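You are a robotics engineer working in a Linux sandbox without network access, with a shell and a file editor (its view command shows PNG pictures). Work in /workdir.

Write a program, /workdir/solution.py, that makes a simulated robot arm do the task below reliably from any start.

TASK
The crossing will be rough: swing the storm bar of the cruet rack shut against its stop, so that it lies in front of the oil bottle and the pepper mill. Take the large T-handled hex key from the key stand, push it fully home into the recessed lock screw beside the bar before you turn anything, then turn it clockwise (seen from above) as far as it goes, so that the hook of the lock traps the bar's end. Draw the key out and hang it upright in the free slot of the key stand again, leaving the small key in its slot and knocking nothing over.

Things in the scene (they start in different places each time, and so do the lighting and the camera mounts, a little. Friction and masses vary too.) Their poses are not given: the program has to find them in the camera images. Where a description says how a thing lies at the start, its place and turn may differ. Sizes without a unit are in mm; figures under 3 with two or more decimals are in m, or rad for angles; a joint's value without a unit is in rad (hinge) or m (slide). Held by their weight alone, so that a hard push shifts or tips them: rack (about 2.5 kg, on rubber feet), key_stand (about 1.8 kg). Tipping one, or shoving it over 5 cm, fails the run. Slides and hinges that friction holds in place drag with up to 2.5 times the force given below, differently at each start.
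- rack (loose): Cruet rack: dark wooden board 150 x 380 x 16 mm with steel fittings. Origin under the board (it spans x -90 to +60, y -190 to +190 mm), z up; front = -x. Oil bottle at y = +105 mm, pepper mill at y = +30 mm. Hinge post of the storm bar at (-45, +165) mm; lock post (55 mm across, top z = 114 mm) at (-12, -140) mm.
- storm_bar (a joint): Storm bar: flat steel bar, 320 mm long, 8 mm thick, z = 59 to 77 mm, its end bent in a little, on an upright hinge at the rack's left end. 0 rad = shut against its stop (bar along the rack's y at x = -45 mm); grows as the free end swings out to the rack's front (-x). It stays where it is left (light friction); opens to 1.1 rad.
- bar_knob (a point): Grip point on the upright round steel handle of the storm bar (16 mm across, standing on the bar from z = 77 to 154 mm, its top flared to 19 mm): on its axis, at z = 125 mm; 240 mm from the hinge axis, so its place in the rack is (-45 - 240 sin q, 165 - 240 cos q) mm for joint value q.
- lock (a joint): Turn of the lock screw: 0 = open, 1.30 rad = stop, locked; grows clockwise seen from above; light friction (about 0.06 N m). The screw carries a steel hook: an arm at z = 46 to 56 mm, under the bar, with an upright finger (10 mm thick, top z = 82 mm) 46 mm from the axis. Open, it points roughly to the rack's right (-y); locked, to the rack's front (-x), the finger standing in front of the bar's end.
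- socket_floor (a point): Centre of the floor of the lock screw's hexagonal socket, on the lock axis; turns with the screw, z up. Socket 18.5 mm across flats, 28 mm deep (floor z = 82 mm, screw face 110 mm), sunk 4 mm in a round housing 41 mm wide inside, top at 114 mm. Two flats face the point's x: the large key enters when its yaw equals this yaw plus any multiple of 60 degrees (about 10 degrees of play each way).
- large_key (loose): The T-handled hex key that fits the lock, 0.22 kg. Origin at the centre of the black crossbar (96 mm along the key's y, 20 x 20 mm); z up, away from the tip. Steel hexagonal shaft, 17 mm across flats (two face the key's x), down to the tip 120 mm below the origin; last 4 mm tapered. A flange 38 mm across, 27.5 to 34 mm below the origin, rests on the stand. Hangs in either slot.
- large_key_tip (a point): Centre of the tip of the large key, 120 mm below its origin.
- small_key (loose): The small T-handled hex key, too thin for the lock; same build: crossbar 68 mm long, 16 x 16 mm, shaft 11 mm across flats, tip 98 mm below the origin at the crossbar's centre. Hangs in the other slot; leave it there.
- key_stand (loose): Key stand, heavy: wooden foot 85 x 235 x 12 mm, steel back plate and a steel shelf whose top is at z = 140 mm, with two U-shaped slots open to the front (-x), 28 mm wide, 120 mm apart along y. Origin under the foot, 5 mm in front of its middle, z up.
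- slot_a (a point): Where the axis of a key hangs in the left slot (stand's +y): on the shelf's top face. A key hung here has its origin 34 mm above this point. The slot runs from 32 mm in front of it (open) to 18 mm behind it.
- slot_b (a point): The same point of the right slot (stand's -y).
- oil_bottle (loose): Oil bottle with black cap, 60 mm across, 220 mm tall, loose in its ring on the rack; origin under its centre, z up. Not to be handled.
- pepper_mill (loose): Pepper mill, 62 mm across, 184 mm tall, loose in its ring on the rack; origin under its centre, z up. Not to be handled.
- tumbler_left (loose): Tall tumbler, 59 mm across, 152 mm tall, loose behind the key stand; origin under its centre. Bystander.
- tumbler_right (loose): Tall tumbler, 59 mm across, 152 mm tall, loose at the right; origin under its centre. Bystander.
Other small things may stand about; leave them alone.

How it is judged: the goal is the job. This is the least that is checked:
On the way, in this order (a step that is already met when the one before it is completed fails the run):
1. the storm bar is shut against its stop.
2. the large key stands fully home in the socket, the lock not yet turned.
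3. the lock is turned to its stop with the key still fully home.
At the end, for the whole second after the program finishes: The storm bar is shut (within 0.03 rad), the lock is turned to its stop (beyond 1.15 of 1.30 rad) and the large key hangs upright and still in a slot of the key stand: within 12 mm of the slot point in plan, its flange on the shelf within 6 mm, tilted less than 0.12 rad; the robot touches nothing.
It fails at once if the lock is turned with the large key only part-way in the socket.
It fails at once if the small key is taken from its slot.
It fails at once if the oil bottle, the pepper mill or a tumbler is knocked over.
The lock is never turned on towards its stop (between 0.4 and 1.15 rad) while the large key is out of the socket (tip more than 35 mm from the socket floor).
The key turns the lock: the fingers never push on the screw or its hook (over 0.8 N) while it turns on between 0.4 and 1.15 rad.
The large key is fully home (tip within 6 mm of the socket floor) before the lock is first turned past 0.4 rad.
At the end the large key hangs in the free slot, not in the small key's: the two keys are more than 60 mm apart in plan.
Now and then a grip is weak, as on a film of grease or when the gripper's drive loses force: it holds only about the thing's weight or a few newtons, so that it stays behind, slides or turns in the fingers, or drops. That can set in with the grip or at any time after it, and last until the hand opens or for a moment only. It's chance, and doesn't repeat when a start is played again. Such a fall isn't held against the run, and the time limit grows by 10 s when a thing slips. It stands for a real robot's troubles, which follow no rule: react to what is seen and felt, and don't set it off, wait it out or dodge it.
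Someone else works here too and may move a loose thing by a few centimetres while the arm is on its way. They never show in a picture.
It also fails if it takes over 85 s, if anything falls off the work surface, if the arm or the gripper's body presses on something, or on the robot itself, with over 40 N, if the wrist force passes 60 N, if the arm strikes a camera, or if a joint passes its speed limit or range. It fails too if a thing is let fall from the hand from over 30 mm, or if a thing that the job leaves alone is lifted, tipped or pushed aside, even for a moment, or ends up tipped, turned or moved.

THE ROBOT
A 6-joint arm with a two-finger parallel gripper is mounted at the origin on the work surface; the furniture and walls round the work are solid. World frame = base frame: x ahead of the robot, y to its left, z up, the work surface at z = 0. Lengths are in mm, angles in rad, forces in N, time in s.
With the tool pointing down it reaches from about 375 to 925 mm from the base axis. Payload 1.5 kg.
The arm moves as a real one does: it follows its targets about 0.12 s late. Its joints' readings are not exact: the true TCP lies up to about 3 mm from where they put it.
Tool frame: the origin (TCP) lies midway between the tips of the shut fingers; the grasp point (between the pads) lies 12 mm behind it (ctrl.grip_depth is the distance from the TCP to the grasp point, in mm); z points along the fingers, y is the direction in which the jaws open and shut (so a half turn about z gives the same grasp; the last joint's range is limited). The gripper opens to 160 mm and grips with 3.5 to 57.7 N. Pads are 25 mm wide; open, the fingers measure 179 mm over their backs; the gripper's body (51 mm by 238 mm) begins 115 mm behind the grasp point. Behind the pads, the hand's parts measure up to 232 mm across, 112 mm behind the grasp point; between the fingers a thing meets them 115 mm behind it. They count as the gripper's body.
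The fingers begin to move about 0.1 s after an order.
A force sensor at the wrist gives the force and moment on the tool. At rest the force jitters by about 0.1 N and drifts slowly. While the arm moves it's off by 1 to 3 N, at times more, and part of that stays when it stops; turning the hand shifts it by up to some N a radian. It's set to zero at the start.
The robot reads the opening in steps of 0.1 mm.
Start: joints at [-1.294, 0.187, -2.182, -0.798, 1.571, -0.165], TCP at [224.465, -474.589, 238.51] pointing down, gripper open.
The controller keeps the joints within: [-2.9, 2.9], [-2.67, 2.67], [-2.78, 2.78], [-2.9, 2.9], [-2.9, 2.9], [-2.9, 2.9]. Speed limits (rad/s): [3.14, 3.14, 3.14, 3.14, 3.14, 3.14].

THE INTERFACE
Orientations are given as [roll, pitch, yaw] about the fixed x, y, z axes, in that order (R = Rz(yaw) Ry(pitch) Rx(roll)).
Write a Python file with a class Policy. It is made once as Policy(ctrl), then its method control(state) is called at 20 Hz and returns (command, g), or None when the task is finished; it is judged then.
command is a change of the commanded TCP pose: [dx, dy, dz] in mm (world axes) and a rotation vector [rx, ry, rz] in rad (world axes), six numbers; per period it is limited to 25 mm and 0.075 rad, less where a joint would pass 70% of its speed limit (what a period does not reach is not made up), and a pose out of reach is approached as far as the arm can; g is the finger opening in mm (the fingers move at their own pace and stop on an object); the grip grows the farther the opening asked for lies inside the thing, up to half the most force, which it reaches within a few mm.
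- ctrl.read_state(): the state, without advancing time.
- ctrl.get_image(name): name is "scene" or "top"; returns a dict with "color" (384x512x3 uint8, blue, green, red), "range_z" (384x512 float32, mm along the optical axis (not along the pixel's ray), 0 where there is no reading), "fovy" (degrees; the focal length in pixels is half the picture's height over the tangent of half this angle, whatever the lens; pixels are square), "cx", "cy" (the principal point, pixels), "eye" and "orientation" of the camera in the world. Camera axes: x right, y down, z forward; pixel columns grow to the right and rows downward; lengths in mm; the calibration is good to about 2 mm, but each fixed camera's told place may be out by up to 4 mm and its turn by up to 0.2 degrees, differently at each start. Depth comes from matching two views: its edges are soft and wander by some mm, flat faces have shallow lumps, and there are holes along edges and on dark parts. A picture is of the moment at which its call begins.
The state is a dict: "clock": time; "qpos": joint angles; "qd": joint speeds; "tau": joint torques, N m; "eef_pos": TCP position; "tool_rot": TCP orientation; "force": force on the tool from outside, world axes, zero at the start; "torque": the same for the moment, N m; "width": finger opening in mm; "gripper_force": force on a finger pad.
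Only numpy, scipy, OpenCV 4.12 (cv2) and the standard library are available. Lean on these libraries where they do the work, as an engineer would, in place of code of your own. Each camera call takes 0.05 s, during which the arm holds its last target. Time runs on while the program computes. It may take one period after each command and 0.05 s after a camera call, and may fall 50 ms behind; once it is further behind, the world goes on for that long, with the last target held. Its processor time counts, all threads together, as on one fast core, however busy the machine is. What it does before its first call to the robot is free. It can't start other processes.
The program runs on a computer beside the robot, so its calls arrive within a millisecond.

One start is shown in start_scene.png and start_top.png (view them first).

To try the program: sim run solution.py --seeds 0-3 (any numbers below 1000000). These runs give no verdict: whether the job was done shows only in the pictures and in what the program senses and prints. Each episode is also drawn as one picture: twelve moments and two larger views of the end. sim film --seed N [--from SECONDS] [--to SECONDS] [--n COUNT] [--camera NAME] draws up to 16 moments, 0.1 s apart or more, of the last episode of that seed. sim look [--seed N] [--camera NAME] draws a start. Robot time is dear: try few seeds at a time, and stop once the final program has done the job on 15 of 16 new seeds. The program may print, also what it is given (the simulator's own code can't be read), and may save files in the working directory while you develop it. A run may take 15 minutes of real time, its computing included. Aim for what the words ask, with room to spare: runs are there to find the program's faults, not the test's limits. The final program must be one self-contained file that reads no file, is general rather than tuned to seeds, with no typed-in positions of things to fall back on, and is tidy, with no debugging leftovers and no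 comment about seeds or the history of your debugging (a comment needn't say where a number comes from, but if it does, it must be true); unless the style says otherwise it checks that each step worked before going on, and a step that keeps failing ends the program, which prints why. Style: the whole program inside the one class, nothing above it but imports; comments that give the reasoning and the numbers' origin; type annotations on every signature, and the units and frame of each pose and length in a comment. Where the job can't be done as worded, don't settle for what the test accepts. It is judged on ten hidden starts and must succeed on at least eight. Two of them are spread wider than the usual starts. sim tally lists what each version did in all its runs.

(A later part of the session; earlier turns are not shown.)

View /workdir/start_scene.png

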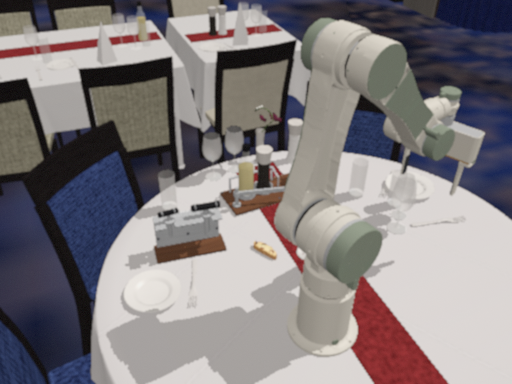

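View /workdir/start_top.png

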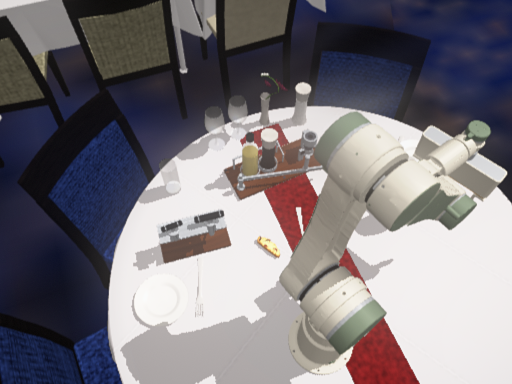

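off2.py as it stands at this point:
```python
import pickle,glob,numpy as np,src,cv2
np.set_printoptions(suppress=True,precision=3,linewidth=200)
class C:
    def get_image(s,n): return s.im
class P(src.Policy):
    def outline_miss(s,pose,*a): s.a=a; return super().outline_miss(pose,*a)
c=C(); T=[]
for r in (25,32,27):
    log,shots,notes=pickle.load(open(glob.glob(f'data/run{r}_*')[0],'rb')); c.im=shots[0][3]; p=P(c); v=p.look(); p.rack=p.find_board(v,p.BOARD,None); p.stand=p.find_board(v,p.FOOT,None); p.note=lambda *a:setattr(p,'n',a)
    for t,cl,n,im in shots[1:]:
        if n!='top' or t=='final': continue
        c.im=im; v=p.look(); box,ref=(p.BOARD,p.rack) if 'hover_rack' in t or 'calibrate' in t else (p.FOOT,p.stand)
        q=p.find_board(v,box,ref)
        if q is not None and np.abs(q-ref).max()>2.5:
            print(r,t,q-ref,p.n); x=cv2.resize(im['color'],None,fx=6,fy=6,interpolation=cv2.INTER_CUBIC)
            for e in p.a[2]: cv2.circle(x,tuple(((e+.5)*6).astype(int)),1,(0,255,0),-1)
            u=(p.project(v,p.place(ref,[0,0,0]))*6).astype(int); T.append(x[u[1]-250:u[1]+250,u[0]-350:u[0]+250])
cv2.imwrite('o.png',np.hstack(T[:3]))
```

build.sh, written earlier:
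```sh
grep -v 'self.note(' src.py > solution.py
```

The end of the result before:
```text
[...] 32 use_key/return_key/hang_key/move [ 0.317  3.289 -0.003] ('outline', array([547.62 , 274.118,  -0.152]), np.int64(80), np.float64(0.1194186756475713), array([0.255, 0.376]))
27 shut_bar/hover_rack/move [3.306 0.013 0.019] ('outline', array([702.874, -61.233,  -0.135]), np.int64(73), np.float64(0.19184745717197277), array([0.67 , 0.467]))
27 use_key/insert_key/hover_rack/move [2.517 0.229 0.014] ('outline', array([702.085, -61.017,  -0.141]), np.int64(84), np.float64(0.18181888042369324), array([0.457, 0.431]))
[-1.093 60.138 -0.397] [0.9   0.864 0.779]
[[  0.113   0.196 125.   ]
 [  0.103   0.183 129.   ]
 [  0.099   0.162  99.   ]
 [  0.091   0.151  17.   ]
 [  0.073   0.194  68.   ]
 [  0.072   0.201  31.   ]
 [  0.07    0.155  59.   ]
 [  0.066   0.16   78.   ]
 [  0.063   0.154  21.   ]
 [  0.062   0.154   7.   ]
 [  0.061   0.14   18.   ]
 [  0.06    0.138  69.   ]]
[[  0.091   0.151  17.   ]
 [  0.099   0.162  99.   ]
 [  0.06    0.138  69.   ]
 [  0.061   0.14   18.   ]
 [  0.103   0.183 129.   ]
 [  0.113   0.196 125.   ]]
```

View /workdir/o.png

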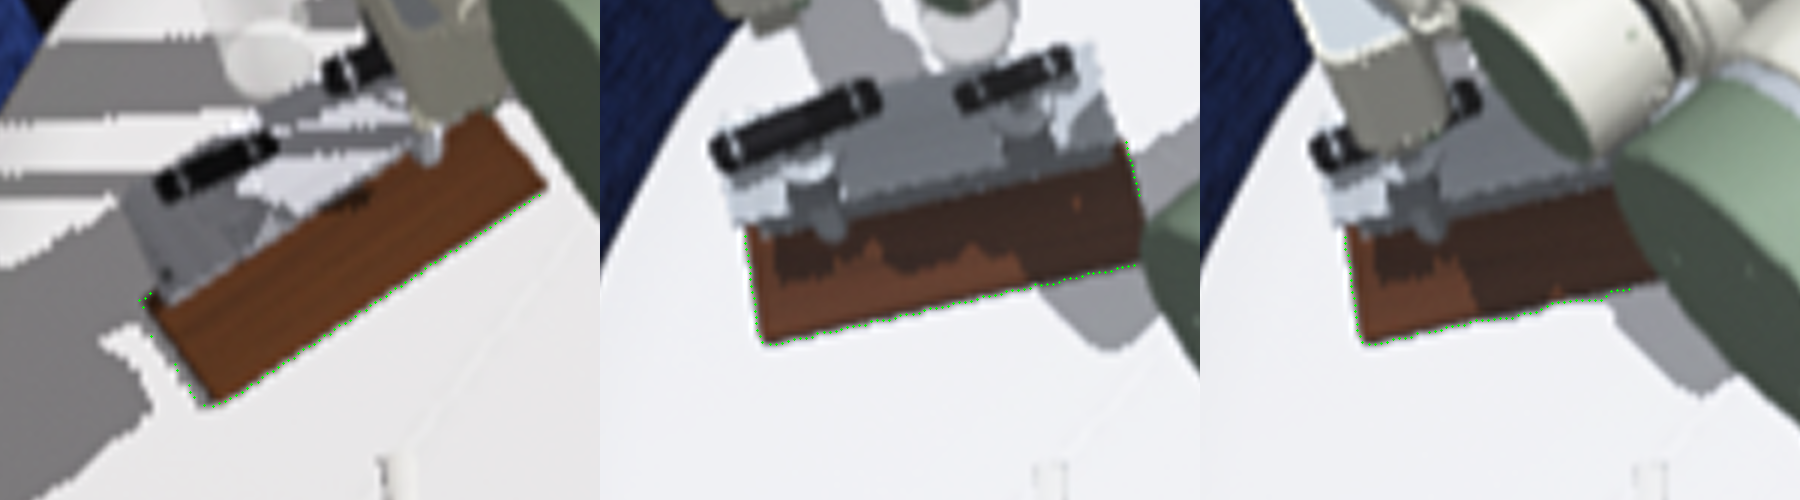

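```bash
cd /workdir; cat > off2.py <<'E'
import pickle,glob,numpy as np,src,cv2
from scipy.optimize import least_squares
np.set_printoptions(suppress=True,precision=2,linewidth=200)
class C:
    def get_image(s,n): return s.im
class P(src.Policy):
    def outline_miss(s,pose,*a): s.a=a; return super().outline_miss(pose,*a)
c=C(); T=[]
for r in (7,8,9,10,11,12,13,14,16,17,18,19,21,22,23,25,26,27,28,29,30,31,32):
    log,shots,notes=pickle.load(open(glob.glob(f'data/run{r}_*')[0],'rb')); c.im=shots[0][3]; p=P(c); v=p.look(); p.bleed=0.; o=[]
    for box in (p.BOARD,p.FOOT):
        q=p.find_board(v,box,None)
        if box is p.BOARD: p.rack=q
        _,L,E,N=p.a; m=-p.outline_miss(q,*p.a); bg=p.sample(v['colour'],E+2*N); red=bg[:,2]>1.8*bg[:,1]
        sides={'F':L[:,0]==box[0,0],'B':L[:,0]==box[0,1],'R':L[:,1]==box[1,0],'L':L[:,1]==box[1,1]}
        for k,sel in sides.items():
            for nm,b in (('w',~red),('r',red)):
                if (nm=='r' and (box is p.FOOT or k in 'RL')) or (k=='B' and box is p.FOOT): continue
                x=m[sel&b]; o.append('%s%s %5.2f(%2d)'%(k,nm,np.median(x) if len(x) else np.nan,len(x)))
        o.append('|')
        if box is p.BOARD and r in (7,30):
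            x=cv2.resize(c.im['color'],None,fx=8,fy=8,interpolation=cv2.INTER_CUBIC)
            for e in E: cv2.circle(x,tuple(((e+.5)*8).astype(int)),1,(0,255,0),-1)
            u=(p.project(v,p.place(q,[0,0,0]))*8).astype(int); T.append(x[u[1]-300:u[1]+300,u[0]-480:u[0]+480])
    print('%2d'%r,*o)
cv2.imwrite('o.png',np.hstack(T))
E
python3 off2.py
```

View /workdir/o.png

```text
 7 Fw -0.05(47) Fr -0.23(23) Bw -1.36(27) Br -0.48( 4) Rw -0.70(16) Lw -0.10(30) | Fw  0.00(69) Rw -0.22(16) Lw -0.13(17) |
 8 Fw -0.11(52) Fr -0.34(15) Bw -1.07(19) Br -0.65(20) Rw -1.31(19) Lw -0.06(37) | Fw -0.03(71) Rw -0.36(17) Lw -0.28(19) |
 9 Fw -0.15(52) Fr -0.13(10) Bw -1.34(18) Br -0.28(20) Rw -0.83(19) Lw -0.10(33) | Fw -0.02(65) Rw -0.80(16) Lw -0.11(21) |
10 Fw -0.04(49) Fr -0.16(27) Bw -1.32(16) Br -0.67(22) Rw -0.24(19) Lw -0.07(32) | Fw  0.01(70) Rw -0.21(18) Lw -0.09(21) |
11 Fw -0.08(52) Fr -0.11(15) Bw -0.96(14) Br -0.06(21) Rw -0.38(18) Lw -0.15(31) | Fw -0.03(67) Rw -0.23(17) Lw -0.15(20) |
12 Fw -0.07(53) Fr -0.23(19) Bw -1.44(30) Br -0.67( 8) Rw -1.12(17) Lw -0.08(33) | Fw  0.01(71) Rw -0.36(17) Lw -0.37(16) |
13 Fw -0.16(53) Fr -0.12(15) Bw -1.42(20) Br -0.39(22) Rw -0.93(18) Lw -0.09(30) | Fw -0.02(66) Rw -0.70(17) Lw -0.20(22) |
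14 Fw -0.02(49) Fr -0.22(24) Bw -1.15(35) Br -0.89( 2) Rw -0.63(17) Lw -0.11(33) | Fw -0.03(67) Rw -0.27(17) Lw -0.14(21) |
16 Fw -0.06(43) Fr -0.11(21) Bw -1.45(16) Br -0.25(21) Rw -1.12(19) Lw -0.05(36) | Fw  0.00(72) Rw -0.05(17) Lw -0.03(19) |
17 Fw -0.11(39) Fr -0.20(27) Bw -0.84(14) Br -0.53(23) Rw -0.97(19) Lw -0.07(34) | Fw -0.03(68) Rw -0.27(14) Lw -0.17(19) |
18 Fw -0.09(51) Fr -0.14(12) Bw -1.43(18) Br -1.34(18) Rw -0.68(16) Lw -0.13(31) | Fw  0.01(66) Rw -0.52(16) Lw -0.20(21) |
19 Fw -0.11(54) Fr -0.20(19) Bw -1.63(14) Br -1.16(23) Rw -0.72(17) Lw -0.10(32) | Fw -0.02(70) Rw -0.49(17) Lw -0.18(21) |
21 Fw -0.05(26) Fr -0.19(45) Bw -1.00(30) Br -0.86( 6) Rw -0.71(19) Lw -0.12(38) | Fw  0.00(69) Rw -0.22(17) Lw -0.18(18) |
22 Fw -0.08(55) Fr -0.24(12) Bw -1.24(24) Br -0.72(18) Rw -0.47(18) Lw -0.13(31) | Fw -0.01(64) Rw -0.52(17) Lw -0.21(20) |
23 Fw -0.10(54) Fr -0.14(16) Bw -0.93(22) Br -0.29(23) Rw -0.77( 1) Lw  0.03(32) | Fw -0.06(69) Rw -0.28(14) Lw -0.14(21) |
25 Fw -0.14(42) Fr -0.06(17) Bw -1.41(29) Br -1.45( 5) Rw -0.81(19) Lw -0.09(37) | Fw -0.02(66) Rw -0.06(16) Lw -0.25(12) |
26 Fw -0.09(45) Fr -0.17(19) Bw -1.24(30) Br -0.35(10) Rw -0.83(13) Lw -0.05(37) | Fw -0.02(69) Rw -0.18(16) Lw -0.09(22) |
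27 Fw -0.11(44) Fr -0.12(17) Bw -0.90(17) Br -0.27(22) Rw -0.00(17) Lw  0.03(22) | Fw  0.01(66) Rw -0.10(16) Lw -0.06(21) |
28 Fw -0.05(55) Fr -0.27(28) Bw -1.14(16) Br -0.79(22) Rw -0.28(17) Lw -0.12(32) | Fw -0.00(69) Rw -0.18(16) Lw -0.15(18) |
29 Fw -0.04(47) Fr -0.37(17) Bw -1.14(29) Br -0.35( 8) Rw -1.26(17) Lw -0.08(33) | Fw -0.00(67) Rw -0.56(17) Lw -0.23(21) |
30 Fw -0.04(38) Fr -0.13(23) Bw -1.51(36) Br -1.75( 3) Rw -1.09(16) Lw -0.09(34) | Fw -0.02(67) Rw -0.46(16) Lw -0.21(20) |
31 Fw -0.05(49) Fr -0.13(24) Bw -0.97(17) Br -0.30(22) Rw -0.26(19) Lw -0.24(25) | Fw -0.01(69) Rw -0.16(17) Lw -0.14(19) |
32 Fw  0.19(16) Fr -0.28(44) Bw -0.48(32) Br   nan( 0) Rw -1.38( 2) Lw -0.03(32) | Fw  0.00(68) Rw -0.22(18) Lw -0.20(19) |
```

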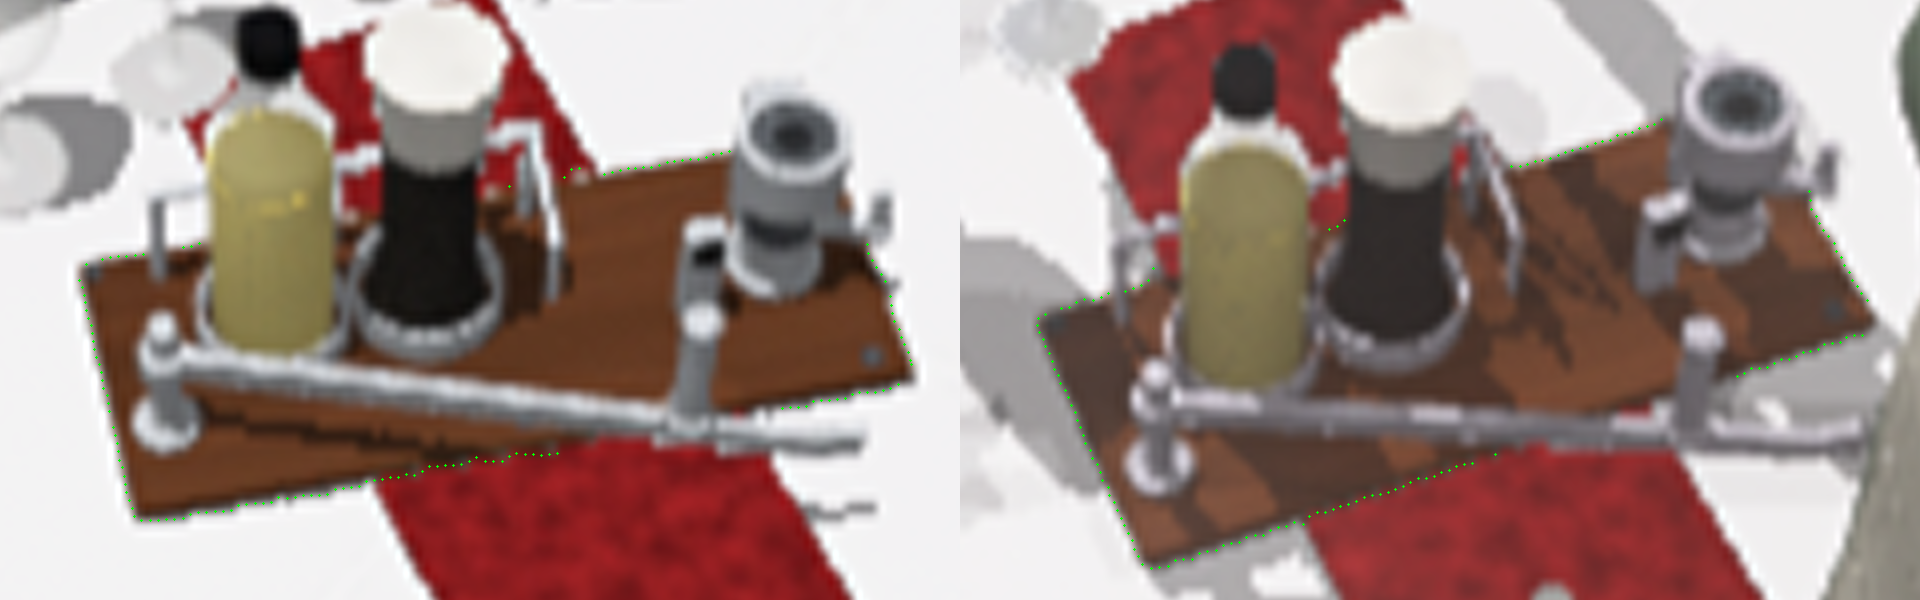

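```bash
cd /workdir && cat -n src.py | sed -n 1,520p
```

```bash
cd /workdir && cat off.py; cat off2.py; cat ed.py; cat build.sh; cat dev.py; ls data | head -50
```

```text
     1	from collections.abc import Generator, Iterable, Sequence
     2	from typing import Any
     3	
     4	import cv2
     5	import numpy as np
     6	from scipy.optimize import least_squares, minimize
     7	from scipy.spatial import KDTree
     8	from scipy.spatial.transform import Rotation
     9	
    10	
    11	class Policy:
    12	    """Shut the storm bar, lock it with the large hex key, and hang the key up again.
    13	
    14	    The top camera finds the rack, the stand and the key. Its told pose and the arm's readings
    15	    together are out by more than the socket forgives, so the fingers first touch the lock post and
    16	    the difference corrects the camera. At the lock the arm hides the key from both cameras, so
    17	    the work there is done by feel.
    18	
    19	    Lengths are in mm, angles in rad, forces in N, moments in N m and times in s throughout.
    20	    - A point is [x, y, z], in the world frame unless its comment names another.
    21	    - A plan pose is [x, y, yaw] of an upright thing, likewise.
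    22	    - A hand pose is [x, y, z, yaw, lean] of the TCP in the world frame. The jaws close at right
    23	      angles to the yaw; lean tips the hand about that line, its body going towards the yaw.
    24	
    25	    Each step is a generator that yields one command a period. A step that cannot be done raises
    26	    RuntimeError, which ends the program; a key that leaves the fingers raises LookupError, which
    27	    starts a search for it.
    28	    """
    29	
    30	    Command = tuple[np.ndarray, float]  # pose change (mm and rad, world axes) and opening (mm)
    31	    Steps = Generator[Command, None, Any]
    32	    View = dict[str, np.ndarray]  # see look()
    33	
    34	    PERIOD = 0.05  # s, the controller's 20 Hz
    35	    UP = np.array([0.0, 0.0, 1.0])  # world frame
    36	
    37	    # From the task's description, in mm. Boxes give the x, y and z ranges.
    38	    BOARD = np.array([[-90.0, 60.0], [-190.0, 190.0], [0.0, 16.0]])  # rack frame
    39	    FOOT = np.array([[-37.5, 47.5], [-117.5, 117.5], [0.0, 12.0]])  # stand frame
    40	    LOCK = np.array([-12.0, -140.0, 0.0])  # lock axis, rack frame
    41	    HINGE = np.array([-45.0, 165.0, 0.0])  # hinge axis, rack frame
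    42	    POST_WIDTH = 55.0  # across the lock post
    43	    FLOOR_Z = 82.0  # socket floor, world height
    44	    FACE_Z = 110.0  # screw face, world height
    45	    HUNG_Z = 174.0  # origin of a hung key, world height: shelf at 140 plus 34
    46	    KEY_LENGTH = 120.0  # from the key's origin to its tip
    47	    BAR_WIDTH = 20.0  # across the key's crossbar
    48	    BAR_LENGTH = 96.0  # along the key's crossbar
    49	
    50	    # Measured. The slots (mm, stand frame) are where the camera shows the keys hanging; the yaw of
    51	    # the open socket (rad, rack frame) follows from the hand's yaw at the lock's stop.
    52	    SLOTS = np.array([[-1.0, 60.0, 0.0], [-1.0, -60.0, 0.0]])
    53	    SOCKET_YAW = -0.09
    54	
    55	    # A fallen key rests on its flange (radius 19) and on its shaft's end (radius 9, 82 mm further
    56	    # on), so it slopes by 10 / 82 rad, with its origin 19 + 34 * 0.12 mm above what it lies on.
    57	    LYING_SLOPE = 0.12
    58	    LYING_Z = 23.0
    59	
    60	    # Fingertips this far below the key's origin (mm) put the pads over the crossbar and stay
    61	    # clear of the flange at 27.5, which then stops the key from being pushed far up the fingers.
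    62	    GRIP_DEPTH = 19.0
    63	    TIP_BELOW = KEY_LENGTH - GRIP_DEPTH  # mm from the TCP down to the tip of the held key
    64	    SLIDE = 32.0  # mm: the key is out of the fingers before it has slid this far down them
    65	    TRAVEL_Z = 310.0  # world height of the empty hand, well over the bottle's top at 236
    66	    CARRY_Z = 290.0  # world height of the TCP that lifts the key's tip over the small key (182)
    67	    GOOD_MATCH = 0.11  # of crossbar_cost(): the large key gives about 0.05, the small one 0.17
    68	
    69	    def note(self, *a): pass  # self.note(
    70	    def __init__(self, ctrl: Any) -> None:
    71	        self.ctrl = ctrl
    72	        self.state: dict[str, Any] = {}
    73	        self.aim = np.zeros(5)  # hand pose that the arm is being sent to
    74	        self.opening = 160.0  # mm asked of the fingers
    75	        self.held = 0.0  # mm of key that should be between the fingers; 0 when they are empty
    76	        self.zero = np.zeros(6)  # wrist force and moment with nothing touched, world axes
    77	        self.shift = np.zeros(3)  # mm, world axes: correction of the camera's told place
    78	        self.bleed: float | None = None  # pixels by which the bright cloth eats into dark wood
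    79	        self.rack = np.zeros(3)  # plan pose, world frame
    80	        self.stand = np.zeros(3)  # plan pose, world frame
    81	        self.slot = np.zeros(3)  # the large key's slot: mm, stand frame
    82	        self.key = np.zeros(3)  # plan pose of the key when last seen hanging, stand frame
    83	        self.locked = False
    84	        self.steps = self.job()
    85	
    86	    def control(self, state: dict[str, Any]) -> Command | None:
    87	        self.state = state
    88	        try:
    89	            return next(self.steps, None)
    90	        except RuntimeError as reason:
    91	            print(f"Stopped at {state['clock']:.1f} s: {reason}.")
    92	            return None
    93	
    94	    # ------------------------------------------------------------------------------ the job
    95	
    96	    def job(self) -> Steps:
    97	        self.aim = np.r_[self.state["eef_pos"], self.state["tool_rot"][2], 0.0]
    98	        bar_angle = yield from self.survey()
    99	        yield from self.calibrate()
   100	        yield from self.shut_bar(bar_angle)
   101	
   102	        # Each round starts from where the key was last seen, so a lost key only costs a round.
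   103	        where, pose = "slot", self.key  # as from find_key()
   104	        for _ in range(5):
   105	            try:
   106	                yield from self.rescue_key(pose) if where == "fallen" else self.use_key(where, pose)
   107	            except LookupError as reason:
   108	                print(f"At {self.state['clock']:.1f} s {reason}; looking for it.")
   109	            where, pose = yield from self.find_key()
   110	            # 12 mm from the slot point are allowed; 7 leave room for the camera's error.
   111	            if self.locked and where == "slot" and np.linalg.norm(pose[:2] - self.slot[:2]) < 7.0:
   112	                print(f"Done at {self.state['clock']:.1f} s: bar shut, lock turned, key hung.")
   113	                return
   114	        raise RuntimeError("the key keeps getting away")
   115	
   116	    def use_key(self, where: str, pose: np.ndarray) -> Steps:
   117	        """Do what is left of the key's work; `where` and `pose` are as from find_key()."""
   118	        if where == "socket":
   119	            yield from self.take_from_socket(pose)
   120	        else:
   121	            yield from self.take_key()
   122	            if self.locked:  # it only has to be hung better
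   123	                yield from self.hang_key(self.aim[3], 0.0, self.GRIP_DEPTH)
   124	                return
   125	            yield from self.insert_key()
   126	        if not self.locked:
   127	            yield from self.turn_lock()
   128	        # The socket is 28 mm deep, and the key rises 6 mm more while the arm is stopping.
   129	        if not (yield from self.pick_up(self.BAR_WIDTH, 24.0, 40.0, self.CARRY_Z)):
   130	            raise RuntimeError("the key cannot be drawn from the socket")
   131	        yield from self.return_key()
   132	
   133	    def survey(self) -> Steps:
   134	        """Find the rack, the stand and the large key's slot; return the bar's angle (rad)."""
   135	        yield from self.park()
   136	        for _ in range(3):
   137	            view = self.look()
   138	            rack = self.find_board(view, self.BOARD, None)
   139	            if rack is not None:
   140	                self.rack = rack
   141	                stand = self.find_board(view, self.FOOT, None)
   142	                if stand is not None:
   143	                    self.stand = stand
   144	                    costs = [self.fit_hung_key(view, slot)[1] for slot in self.SLOTS]
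   145	                    self.slot = self.SLOTS[np.argmin(costs)]
   146	                    self.note("survey", self.rack, self.stand, np.array(costs))
   147	                    if self.sight_key(view):
   148	                        return self.find_bar(view)
   149	            yield from self.wait(0.3)
   150	        raise RuntimeError("the camera does not show the rack, the stand and the large key")
   151	
   152	    def calibrate(self) -> Steps:
   153	        """Touch the lock post from two sides and shift the camera's world onto the arm's."""
   154	        self.opening = 100.0
   155	        yield from self.travel(self.place(self.rack, self.LOCK), self.rack[2])
   156	        for _ in range(3):
   157	            yield from self.hover_rack(self.LOCK, 140.0, 0.0)
   158	            rack = self.rack
   159	            seen = self.place(rack, self.LOCK)  # world point
   160	            felt = seen.copy()
   161	            # One pad touches the post's right side, then its front; a bracket covers its back.
   162	            for turn in (0.0, -np.pi / 2):
   163	                yaw = rack[2] + turn
   164	                way = self.heading(yaw + np.pi / 2)
   165	                # Starting 8 mm along leaves 14 mm between the pad and the post. The fingertips
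   166	                # cross the post's top (114) at 128 and touch it at 103, above the hook (82).
   167	                start = felt + 8.0 * way
   168	                yield from self.move(self.hand(self.aim, 128.0, self.aim[3]), self.hand(start, 128.0, yaw))
   169	                yield from self.move(self.hand(start, 103.0, yaw), speed=80.0)
   170	                touched = yield from self.feel(way, 30.0, 0.8)
   171	                # The touch reads about 0.8 mm too far, measured against where the key sits in the socket.
   172	                centre = self.state["eef_pos"] - way * ((self.state["width"] - self.POST_WIDTH) / 2 + 0.8)
   173	                felt += way * ((centre - felt) @ way) if touched else np.nan
   174	                yield from self.move(self.aim - np.r_[8.0 * way, 0.0, 0.0])
   175	                if not touched:
   176	                    break
   177	            self.rack = self.track(self.look(), self.BOARD, rack)
   178	            self.note("shift", felt - seen)
   179	            # The stated errors of the camera and the arm add up to about 14 mm at the worst.
   180	            if self.rack is rack and np.linalg.norm(felt - seen) < 15.0:
   181	                self.shift = felt - seen
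   182	                self.rack[:2] += self.shift[:2]
   183	                self.stand[:2] += self.shift[:2]
   184	                return
   185	            yield from self.move(self.hand(self.aim, 180.0, self.aim[3]))
   186	        raise RuntimeError("the lock post is not where the camera shows it")
   187	
   188	    def shut_bar(self, angle: float) -> Steps:
   189	        """Push the bar's handle with one pad from `angle` (rad) to the stop; no grip can slip."""
   190	        self.opening = 80.0
   191	        lead = self.opening / 2 - 8.0  # mm from the handle's axis to the TCP while the pad pushes
   192	        for _ in range(2):
   193	            # The hand turns half as much as the bar, to spare the wrist's range. Fingertips at 180
   194	            # pass over the handle (154); at 122 the gripper's body is still above the bottle.
   195	            yield from self.move(self.hand(self.aim, 180.0, self.aim[3]))
   196	            yield from self.hover_rack(self.knob(angle), 180.0, -angle / 2 - np.pi / 2)
   197	            yield from self.move(self.hand(self.aim, 122.0, self.aim[3]), speed=150.0)
   198	            arc = [self.hand(self.place(self.rack, self.knob(a) + lead * self.heading(-a / 2)),
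   199	                             122.0, self.rack[2] - a / 2 - np.pi / 2)
   200	                   for a in np.linspace(max(angle, 0.05), 0.05, 6)[1:]]
   201	            yield from self.move(*arc, speed=150.0)
   202	            # The hinge's drag shows as about 0.5 N on the pad, so 2 N is the stop.
   203	            way = self.heading(self.rack[2])
   204	            stopped = yield from self.feel(way, 25.0, 2.0)
   205	            gap = (self.place(self.rack, self.knob(0.0)) - self.state["eef_pos"]) @ way + lead
   206	            self.note("bar", angle, stopped, gap)
   207	            yield from self.move(self.aim - np.r_[20.0 * way, 0.0, 0.0])
   208	            if stopped and abs(gap) < 5.0:  # mm at the handle: 0.02 rad
   209	                return
   210	            yield from self.park()
   211	            view = self.look()
   212	            self.rack = self.track(view, self.BOARD, self.rack)
   213	            angle = self.find_bar(view)
   214	            yield from self.travel(self.place(self.rack, self.knob(angle)), self.rack[2] - np.pi / 2)
   215	        raise RuntimeError("the bar does not come to its stop")
   216	
   217	    def knob(self, angle: float) -> np.ndarray:
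   218	        """Axis of the bar's handle (mm, rack frame) at the bar's `angle` (rad)."""
   219	        return self.HINGE + self.place([0.0, 0.0, -angle], [0.0, -240.0, 0.0])
   220	
   221	    def take_key(self) -> Steps:
   222	        """Grip the hanging key across its crossbar and lift it out of the slot."""
   223	        self.opening = 56.0
   224	        yield from self.travel(*self.over_key())
   225	        for _ in range(3):
   226	            self.sight_key(self.look())
   227	            stand = self.stand
   228	            point, yaw = self.over_key()
   229	            yield from self.move(self.hand(point, 205.0, yaw))  # just over the crossbar's top at 184
   230	            yield from self.settle()
   231	            # The hand now hides the key but not the stand's foot, which shows a late shove.
   232	            self.stand = self.track(self.look(), self.FOOT, stand)
   233	            if self.stand is stand:
   234	                yield from self.move(self.hand(point, self.HUNG_Z - self.GRIP_DEPTH, yaw), speed=120.0)
   235	                self.stand = self.track(self.look(), self.FOOT, stand)
   236	            # The shaft reaches 86 mm into the slot, and rises 15 mm more while the arm is stopping.
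   237	            if self.stand is stand and (yield from self.pick_up(self.BAR_WIDTH, 70.0, 100.0, self.CARRY_Z)):
   238	                return
   239	            yield from self.move(self.hand(self.aim, self.TRAVEL_Z, yaw))
   240	        raise RuntimeError("the key cannot be lifted from its slot")
   241	
   242	    def over_key(self) -> tuple[np.ndarray, float]:
< truncated lines 243-299 >
...elf.FACE_Z + self.TIP_BELOW - 3.0 or before < self.FACE_Z + self.TIP_BELOW + 2.0
   300	            elif outcome == "barred":
   301	                # The housing's walls leave the tip 22 mm; held up twice within 10, it is in the socket.
   302	                caught = np.linalg.norm(self.state["eef_pos"] - barred) < 10.0
   303	                barred = self.state["eef_pos"]
   304	            self.note("slid", outcome, z - self.TIP_BELOW, caught, self.place([0, 0, -self.aim[3]], self.state["eef_pos"] - lock)[:2])
   305	        return True
   306	
   307	    def slide(self, goal: np.ndarray, level: float) -> Steps:
   308	        """Draw the lightly pressed key towards the world point `goal` (mm) for the TCP.
   309	
   310	        Returns "dropped" if the TCP sinks from the world height `level` (mm), "barred" if the tip
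   311	        is held up (from about 3.3 N it would pivot in the fingers), and otherwise "clear".
   312	        """
   313	        for _ in range(60):
   314	            rest = (goal - self.state["eef_pos"])[:2]
   315	            way = rest / (np.linalg.norm(rest) + 1e-9)
   316	            outcome = ("dropped" if self.state["eef_pos"][2] < level - 1.2 else
   317	                       "barred" if self.load()[:2] @ way < -2.8 else
   318	                       "clear" if np.linalg.norm(rest) < 2.0 else None)
   319	            if outcome:
   320	                # The aim runs ahead of the hand and is taken back, so that the tip stays where it is.
   321	                yield from self.step(self.hand(self.state["eef_pos"], *self.aim[2:]))
   322	                return outcome
   323	            yield from self.step(self.aim + np.r_[0.7 * way, self.comply(4.0)[2:]])
   324	        return "barred"
   325	
   326	    def find_flats(self) -> Steps:
   327	        """Twist the pressed key until the flats meet; return whether they did.
   328	
   329	        The twist is anticlockwise, where the open lock has no travel, so the lock stays unturned.
   330	        """
   331	        start_z, start_yaw = self.state["eef_pos"][2], self.aim[3]
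   332	        while self.aim[3] < start_yaw + np.pi / 3:  # the hexagon's period
   333	            load = self.load()
   334	            # The flats have met if the key sinks by more than its taper, or if they stop the twist.
   335	            if self.state["eef_pos"][2] < start_z - 7.0 or load[5] < -0.18:
   336	                yield from self.step(self.hand(self.aim, self.aim[2], self.hand_yaw() - 0.06))
   337	                return True
   338	            change = self.comply(7.0)
   339	            if load[2] < 3.0:
   340	                change[2] = -0.75
   341	            else:
   342	                change[3] = 0.03
   343	            yield from self.step(self.aim + change)
   344	        return False
   345	
   346	    def regrip(self) -> Steps:
   347	        """Take the key afresh while the socket holds it, press it home, return the TCP's height (mm)."""
   348	        for _ in range(3):
   349	            yield from self.release(50.0)
   350	            lock = self.place(self.rack, self.LOCK)  # world point
   351	            yield from self.move(self.hand(lock, self.FLOOR_Z + self.TIP_BELOW, self.aim[3]), speed=80.0)
   352	            if (yield from self.grip(self.BAR_WIDTH)):
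   353	                return (yield from self.press(15.0))
   354	        raise RuntimeError("the key in the socket cannot be gripped")
   355	
   356	    def take_from_socket(self, key: np.ndarray) -> Steps:
   357	        """Grip the key that stands in the socket at the plan pose `key` (world frame)."""
   358	        self.opening = 50.0
   359	        yaw = self.wrist_yaw(key, key[2] + np.pi / 2, np.pi, 0.9 if self.locked else -0.7)
   360	        yield from self.travel(key, yaw)
   361	        yield from self.hover_rack(self.LOCK, 230.0, yaw - self.rack[2])
   362	        yield from self.settle()
   363	        if (yield from self.regrip()) > self.FLOOR_Z + self.TIP_BELOW + 4.0:
   364	            raise RuntimeError("the key does not go home in the socket")
   365	
   366	    def turn_lock(self) -> Steps:
   367	        """Turn the key clockwise to the lock's stop, keeping it pressed home."""
   368	        lock = self.place(self.rack, self.LOCK)
   369	        start = self.hand_yaw()
   370	        drag = [0.15]  # N m: the stated 0.06 times 2.5, until there are readings
   371	        setbacks = 0
   372	        while setbacks < 4:
   373	            turned, moment = start - self.hand_yaw(), self.load()[5]
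   374	            if 0.5 < turned < 1.1:
   375	                drag.append(moment)
   376	            # The key's corners jump the flats at about 0.33 N m, so the stop has to be noticed as
   377	            # a small rise over the drag; the sensor's jitter is about 0.01 N m.
   378	            blocked = moment > (np.median(drag) + 0.07 if turned > 1.1 else 0.23)
   379	            if not self.firm():
   380	                print(f"At {self.state['clock']:.1f} s the grip is weak in the turn; gripping again.")
   381	                setbacks += 1
   382	                yield from self.regrip()
   383	            elif blocked:
   384	                self.note("turned", turned, np.median(drag), (self.hand_yaw() - self.rack[2] - np.pi / 2 + 1.3 + 0.21 + 0.5) % (np.pi / 3) - 0.5)
   385	                # Turning back within the key's play (0.35 rad in all) frees it and leaves the lock.
   386	                for _ in range(10):
   387	                    yield from self.step(self.aim + self.comply(1.0) + [0.0, 0.0, 0.0, 0.024, 0.0])
   388	                # The travel is 1.30 rad plus play; a hook that hit the bar would stop near 1.05.
   389	                if turned > 1.25:
   390	                    self.locked = True
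   391	                    return
   392	                setbacks += 1
   393	            elif turned > 2.0 or self.state["qpos"][5] > 2.8:  # travel and play make 1.65; the wrist ends at 2.9
   394	                raise RuntimeError("the key turns on without meeting the lock's stop")
   395	            else:
   396	                change = self.comply(3.0)
   397	                change[3] = -0.04 if start - self.aim[3] < 1.25 else -0.0125  # creep up to the stop
   398	                # The key is seldom centred in the fingers, so the TCP circles the lock's axis.
   399	                change[:3] += change[3] * np.cross(self.UP, self.state["eef_pos"] - lock)
   400	                yield from self.step(self.aim + change)
   401	        raise RuntimeError("the lock cannot be turned to its stop")
   402	
   403	    def return_key(self) -> Steps:
   404	        """Carry the key back and hang it square to the stand."""
   405	        self.stand = self.track(self.look(), self.FOOT, self.stand)
   406	        slot = self.place(self.stand, self.slot)
   407	        yaw = self.wrist_yaw(slot, self.stand[2] + np.pi / 2, np.pi, 0.9)
   408	        by_stand, by_rack = self.carry_route()
   409	        yield from self.move(self.hand(by_rack, self.CARRY_Z, self.aim[3]),
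   410	                             self.hand(by_stand, self.CARRY_Z, yaw), self.hand(slot, self.CARRY_Z, yaw))
   411	        yield from self.hang_key(yaw, 0.0, self.GRIP_DEPTH)
   412	
   413	    def hang_key(self, yaw: float, lean: float, depth: float) -> Steps:
   414	        """Lower the upright key into its slot until the flange rests, and let go.
   415	
   416	        `yaw` and `lean` (rad) are the hand's; the TCP lies `depth` mm beyond the key's origin.
   417	        It goes in from above, as a miss then presses on the shelf and cannot tip the stand.
   418	        """
   419	        offset = self.attitude(self.hand([0.0, 0.0], 0.0, yaw, lean)).apply([0.0, 0.0, depth])  # mm, world axes
   420	        hung_z = self.HUNG_Z + offset[2]  # world height of the TCP with the flange on the shelf
   421	        z = hung_z + 86.0 + self.SLIDE  # the shaft reaches 86 mm below the flange
   422	        # The slot runs from -32 to +18 mm along the stand's x, so the tip enters 8 mm to the front.
   423	        for x, y in ((-8, 0), (-8, 8), (-8, -8), (-18, 0), (-14, 15), (-14, -15)):  # mm from the slot, stand frame
   424	            for _ in range(2):
   425	                stand = self.stand
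   426	                yield from self.move(self.hand(self.place(stand, self.slot + [x, y, 0.0]) + offset, z, yaw, lean))
   427	                self.stand = self.track(self.look(), self.FOOT, stand)
   428	                if self.stand is stand:
   429	                    break
   430	            yield from self.settle()
   431	            rest_z = yield from self.press(32.0, hung_z + self.SLIDE)
   432	            self.note("entered", x, y, rest_z - hung_z)
   433	            if rest_z <= hung_z + self.SLIDE:
   434	                break
   435	            z = rest_z + 12.0
   436	            yield from self.move(self.hand(self.aim, z, yaw, lean), speed=80.0)
   437	        else:
   438	            raise RuntimeError("the key does not go into its slot")
   439	        yield from self.move(self.aim - np.r_[x * self.heading(self.stand[2]), 0.0, 0.0], speed=40.0)
   440	        # The key can be pushed 8.5 mm up the fingers; further down than that it is not over the shelf.
   441	        if (yield from self.press(30.0, hung_z - 20.0)) < hung_z - 17.0:
   442	            raise RuntimeError("the key's flange does not meet the shelf")
   443	        self.note("hung", self.state["eef_pos"][2] - hung_z)
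   444	        yield from self.release(self.held + 26.0)
   445	        # From 380 the fingers no longer hide the key from the camera.
   446	        yield from self.move(self.hand(self.aim, 240.0, yaw, lean), self.hand(self.aim, 380.0, yaw))
   447	
   448	    def find_key(self) -> Steps:
   449	        """Return "slot", "socket" or "fallen" and the key's plan pose, in the stand frame for "slot"."""
   450	        if self.held:  # it was lost, and the fingers have closed
   451	            yield from self.release(self.held + 26.0)
   452	        yield from self.move(self.hand(self.aim, max(self.aim[2], self.TRAVEL_Z), self.aim[3]))
   453	        if self.sight_key(self.look()):
   454	            return "slot", self.key
   455	        yield from self.park()
   456	        for _ in range(3):
   457	            view = self.look()
   458	            self.rack = self.track(view, self.BOARD, self.rack)
   459	            if self.sight_key(view):
   460	                return "slot", self.key
   461	            lock = self.place(self.rack, self.LOCK)
   462	            starts = [np.array([*lock[:2], yaw]) for yaw in np.arange(0.0, np.pi, 0.1)]
   463	            pose, cost = self.fit_crossbar(view, starts, self.FLOOR_Z + self.KEY_LENGTH)
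   464	            self.note("socketfit", pose, cost)
   465	            if cost < self.GOOD_MATCH and np.linalg.norm(pose[:2] - lock[:2]) < 12.0:
   466	                return "socket", pose
   467	            pose = self.find_fallen_key(view)
   468	            if pose is not None:
   469	                return "fallen", pose
   470	            yield from self.wait(0.5)  # it may still be rolling
   471	        raise RuntimeError("the key is lost: it is not in its slot, in the socket or lying in the open")
   472	
   473	    def rescue_key(self, key: np.ndarray) -> Steps:
   474	        """Hang up a fallen key. `key` is its origin (mm) and its shaft's bearing (rad), world frame.
   475	
   476	        Held by the crossbar's ends it can be stood up by leaning the hand, but the arm leans freely
   477	        only sideways. So the key is first laid down in a clear place, across the line of reach.
   478	        """
   479	        things = self.obstacles(self.look(), key)
   480	        spot = self.clear_spot(things, key)
   481	        if not (yield from self.relay_key(things, key, spot)):
   482	            return
   483	        yaw = self.wrist_yaw(spot, spot[2], np.pi, self.state["qpos"][5])
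   484	        leaning = self.leaning_grip(spot, yaw)
   485	        yield from self.move(self.hand(self.aim, 65.0, self.aim[3]), speed=200.0)  # clear of the crossbar
   486	        self.opening = self.BAR_LENGTH + 30.0
   487	        yield from self.move(self.hand(leaning, 65.0, *leaning[3:]), self.hand(leaning, 45.0, *leaning[3:]), speed=200.0)
   488	        yield from self.settle()
   489	        yield from self.press(40.0, leaning[2])
   490	        if not (yield from self.pick_up(self.BAR_LENGTH, 20.0, 60.0, 100.0)):
   491	            return
   492	        upright = leaning[4] - np.sign(leaning[4]) * (np.pi / 2 - self.LYING_SLOPE)  # lean that stands the key up
   493	        slot = self.place(self.stand, self.slot)
   494	        hang_yaw = self.wrist_yaw(slot, self.stand[2] + np.pi / 2, np.pi, self.wrist_joint(spot, yaw))
   495	        high = self.CARRY_Z + 10.0
   496	        yield from self.move(self.hand(spot, 230.0, *leaning[3:]), self.hand(spot, high, yaw, upright),
   497	                             self.hand(self.carry_route()[0], high, hang_yaw, upright),
   498	                             self.hand(slot, high, hang_yaw, upright), speed=300.0)
   499	        yield from self.hang_key(hang_yaw, upright, self.ctrl.grip_depth)
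   500	
   501	    def relay_key(self, things: KDTree, key: np.ndarray, spot: np.ndarray) -> Steps:
   502	        """Move the lying key to `spot` (poses as in rescue_key); return whether that worked."""
   503	        # A grip across an arm of the crossbar, beside the flange, also squares the key to the hand.
   504	        # The grip by its ends is for when only that leaves room for the gripper's long body.
   505	        # Each is: mm along the crossbar, hand yaw from the shaft, mm held, mm of room that suffice.
   506	        grips = [(41.0, np.pi / 2, self.BAR_WIDTH, 15.0), (-41.0, np.pi / 2, self.BAR_WIDTH, 15.0),
   507	                 (0.0, 0.0, self.BAR_LENGTH, 3.0)]
   508	        low = self.LYING_Z - self.ctrl.grip_depth  # mm from the ground to the TCP
   509	        poses = [self.hand(self.place(key, [0.0, along, 0.0]), self.support_z(key) + low, key[2] + turn)
   510	                 for along, turn, _, _ in grips]
   511	        room = [min(self.room(things, pose, width + 26.0), enough) for pose, (_, _, width, enough) in zip(poses, grips)]
   512	        self.note("rescue", key, spot, np.array(room))
   513	        if max(room) < 0.0:
   514	            raise RuntimeError("the fallen key lies where the hand has no room")
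   515	        pick, (along, _, width, _) = poses[np.argmax(room)], grips[np.argmax(room)]
   516	        # Halfway through the swing the last joint is as near the middle of its range as can be.
   517	        orbit = self.wrist_joint(spot, 0.0) - self.wrist_joint(key, 0.0)  # rad that the first joint turns
   518	        swing = orbit + (spot[2] - key[2] - orbit + np.pi) % (2 * np.pi) - np.pi
   519	        yaw = self.wrist_yaw(key, pick[3], np.pi, (swing - orbit) / 2)
   520	        self.opening = width + 26.0
```

```text
import pickle,glob,numpy as np,src,cv2
np.set_printoptions(suppress=True,precision=3,linewidth=200)
class C:
    def get_image(s,n): return s.im
c=C(); K=[]
for f in sorted(glob.glob('data/run*')):
    log,shots,notes=pickle.load(open(f,'rb')); c.im=shots[0][3]; p=src.Policy(c); v=p.look(); p.rack=p.find_board(v,p.BOARD,None); p.stand=p.find_board(v,p.FOOT,None)
    k=min([p.fit_hung_key(v,s) for s in p.SLOTS],key=lambda x:x[1]); K.append([k[0][0],abs(k[0][1]),k[0][1]-60*np.sign(k[0][1])])
    D=[]
    for t,cl,n,im in shots[1:]:
        if n!='top': continue
        c.im=im; v=p.look()
        if 'hover_rack' in t or 'calibrate' in t: r=p.find_board(v,p.BOARD,p.rack); D.append(np.full(3,99) if r is None else r-p.rack)
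        elif 'take_key' in t or 'hang' in t: r=p.find_board(v,p.FOOT,p.stand); D.append(np.full(3,99) if r is None else r-p.stand)
    print(f[5:10],'%.2f'%p.bleed,k[0],'%.3f'%k[1],np.abs(D).max(0))
print(np.mean(K,0),np.std(K,0))
# colour-only stress test on the start pictures, with a typical camera and a flat fake depth
base=shots[0][3]; R=[]
for i in range(1,131):
    p=src.Policy(c); c.im=dict(base,color=cv2.imread(f'pics/look_{i}.png')); v=p.look(); v['points'][...,2]=0; p.bleed=.5; p.rack=np.array([650,-150,0.])
    best=None
    for near in ([500,250,0.],[500,350,0.1]):
        p.stand=p.find_board(v,p.FOOT,np.array(near))
        if p.stand is not None:
            k=sorted(p.fit_hung_key(v,s)[1] for s in p.SLOTS)
            if best is None or k[0]<best[0]: best=k
    R.append((*(best or (9,9)),i))
R=np.array(R); print(R[np.argsort(-R[:,0])][:12]); print(R[np.argsort(R[:,1]-R[:,0])][:6])
import pickle,glob,numpy as np,src,cv2
from scipy.optimize import least_squares
np.set_printoptions(suppress=True,precision=2,linewidth=200)
class C:
    def get_image(s,n): return s.im
class P(src.Policy):
    def outline_miss(s,pose,*a): s.a=a; return super().outline_miss(pose,*a)
c=C(); T=[]
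for r in (7,8,9,10,11,12,13,14,16,17,18,19,21,22,23,25,26,27,28,29,30,31,32):
    log,shots,notes=pickle.load(open(glob.glob(f'data/run{r}_*')[0],'rb')); c.im=shots[0][3]; p=P(c); v=p.look(); p.bleed=0.; o=[]
    for box in (p.BOARD,p.FOOT):
        q=p.find_board(v,box,None)
        if box is p.BOARD: p.rack=q
        _,L,E,N=p.a; m=-p.outline_miss(q,*p.a); bg=p.sample(v['colour'],E+2*N); red=bg[:,2]>1.8*bg[:,1]
        sides={'F':L[:,0]==box[0,0],'B':L[:,0]==box[0,1],'R':L[:,1]==box[1,0],'L':L[:,1]==box[1,1]}
        for k,sel in sides.items():
            for nm,b in (('w',~red),('r',red)):
                if (nm=='r' and (box is p.FOOT or k in 'RL')) or (k=='B' and box is p.FOOT): continue
                x=m[sel&b]; o.append('%s%s %5.2f(%2d)'%(k,nm,np.median(x) if len(x) else np.nan,len(x)))
        o.append('|')
        if box is p.BOARD and r in (7,30):
            x=cv2.resize(c.im['color'],None,fx=8,fy=8,interpolation=cv2.INTER_CUBIC)
            for e in E: cv2.circle(x,tuple(((e+.5)*8).astype(int)),1,(0,255,0),-1)
            u=(p.project(v,p.place(q,[0,0,0]))*8).astype(int); T.append(x[u[1]-300:u[1]+300,u[0]-480:u[0]+480])
    print('%2d'%r,*o)
cv2.imwrite('o.png',np.hstack(T))
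import re
s=open('src.py').read()
def sub(name,new):
    global s
    m=re.search(r'    def %s\(.*?(?=\n    def |\n    @static|\n    # ----|\Z)'%name,s,re.S); s=s[:m.start()]+new.strip('\n')+'\n'+s[m.end():]
def rep(a,b):
    global s
    assert s.count(a)==1,(s.count(a),a); s=s.replace(a,b)
def save(): open('src.py','w').write(s)
grep -v 'self.note(' src.py > solution.py
import sys, os, pickle, time
sys.path.insert(0,'/workdir')
import numpy as np
import src as solution
np.set_printoptions(suppress=True,precision=3,linewidth=200)
class Spy:
    def __init__(s,c,o): s.c=c; s.o=o; s.grip_depth=c.grip_depth
    def read_state(s): return s.c.read_state()
    def get_image(s,n):
        im=s.c.get_image(n); s.k=getattr(s,'k',0)+1
        if s.k%2: s.o.shots.append((s.o.where(),s.o.state['clock'],n,im))
        return im
class Policy(solution.Policy):
    def __init__(s,c):
        s.log=[]; s.shots=[]; s.notes=[]; s.tag=''; super().__init__(Spy(c,s))
    def where(s):
        g=s.steps; n=[]
        while g is not None and hasattr(g,'gi_code'): n.append(g.gi_code.co_name); g=g.gi_yieldfrom
        return '/'.join(x for x in n[1:] if x!='step') or s.tag
    def note(s,*a):
        t='%.1f '%s.state['clock']+' '.join('%.3f'%x if isinstance(x,(float,np.floating)) else str(x) for x in a)
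        s.notes.append(t)
        if a[0] not in('board','outline','settle','barscore','keyfit','key'): print(t)
    def control(s,st):
        out=super().control(st); s.tag=s.where(); s.log.append((s.tag,st,s.aim.copy(),s.opening))
        if out is None or (st['clock']>84 and not getattr(s,'d',0)):
            s.d=1
            s.shots.append(('final',st['clock'],'top',s.ctrl.c.get_image('top'))); s.shots.append(('final',st['clock'],'scene',s.ctrl.c.get_image('scene')))
            f=f'data/run{len(os.listdir("data"))}_{os.getpid()}.pkl'; print(f)
            pickle.dump((s.log,s.shots[:1]+s.shots[1:][-22:],s.notes),open(f,'wb'))
        return out
cap0_901.pkl
cap1_1176.pkl
cap2_1196.pkl
cap3_1216.pkl
exp4.pkl
run10_1452.pkl
run11_2149.pkl
run12_2147.pkl
run13_2148.pkl
run14_2152.pkl
run15_2295.pkl
run16_2317.pkl
run17_2491.pkl
run18_2511.pkl
run19_2533.pkl
run20_2602.pkl
run21_2644.pkl
run22_2705.pkl
run23_2724.pkl
run24_2744.pkl
run25_2853.pkl
run26_2850.pkl
run27_2849.pkl
run28_2852.pkl
run29_2881.pkl
run30_2884.pkl
run31_2895.pkl
run32_2887.pkl
run5_1372.pkl
run6_1373.pkl
run7_1456.pkl
run8_1451.pkl
run9_1454.pkl
```

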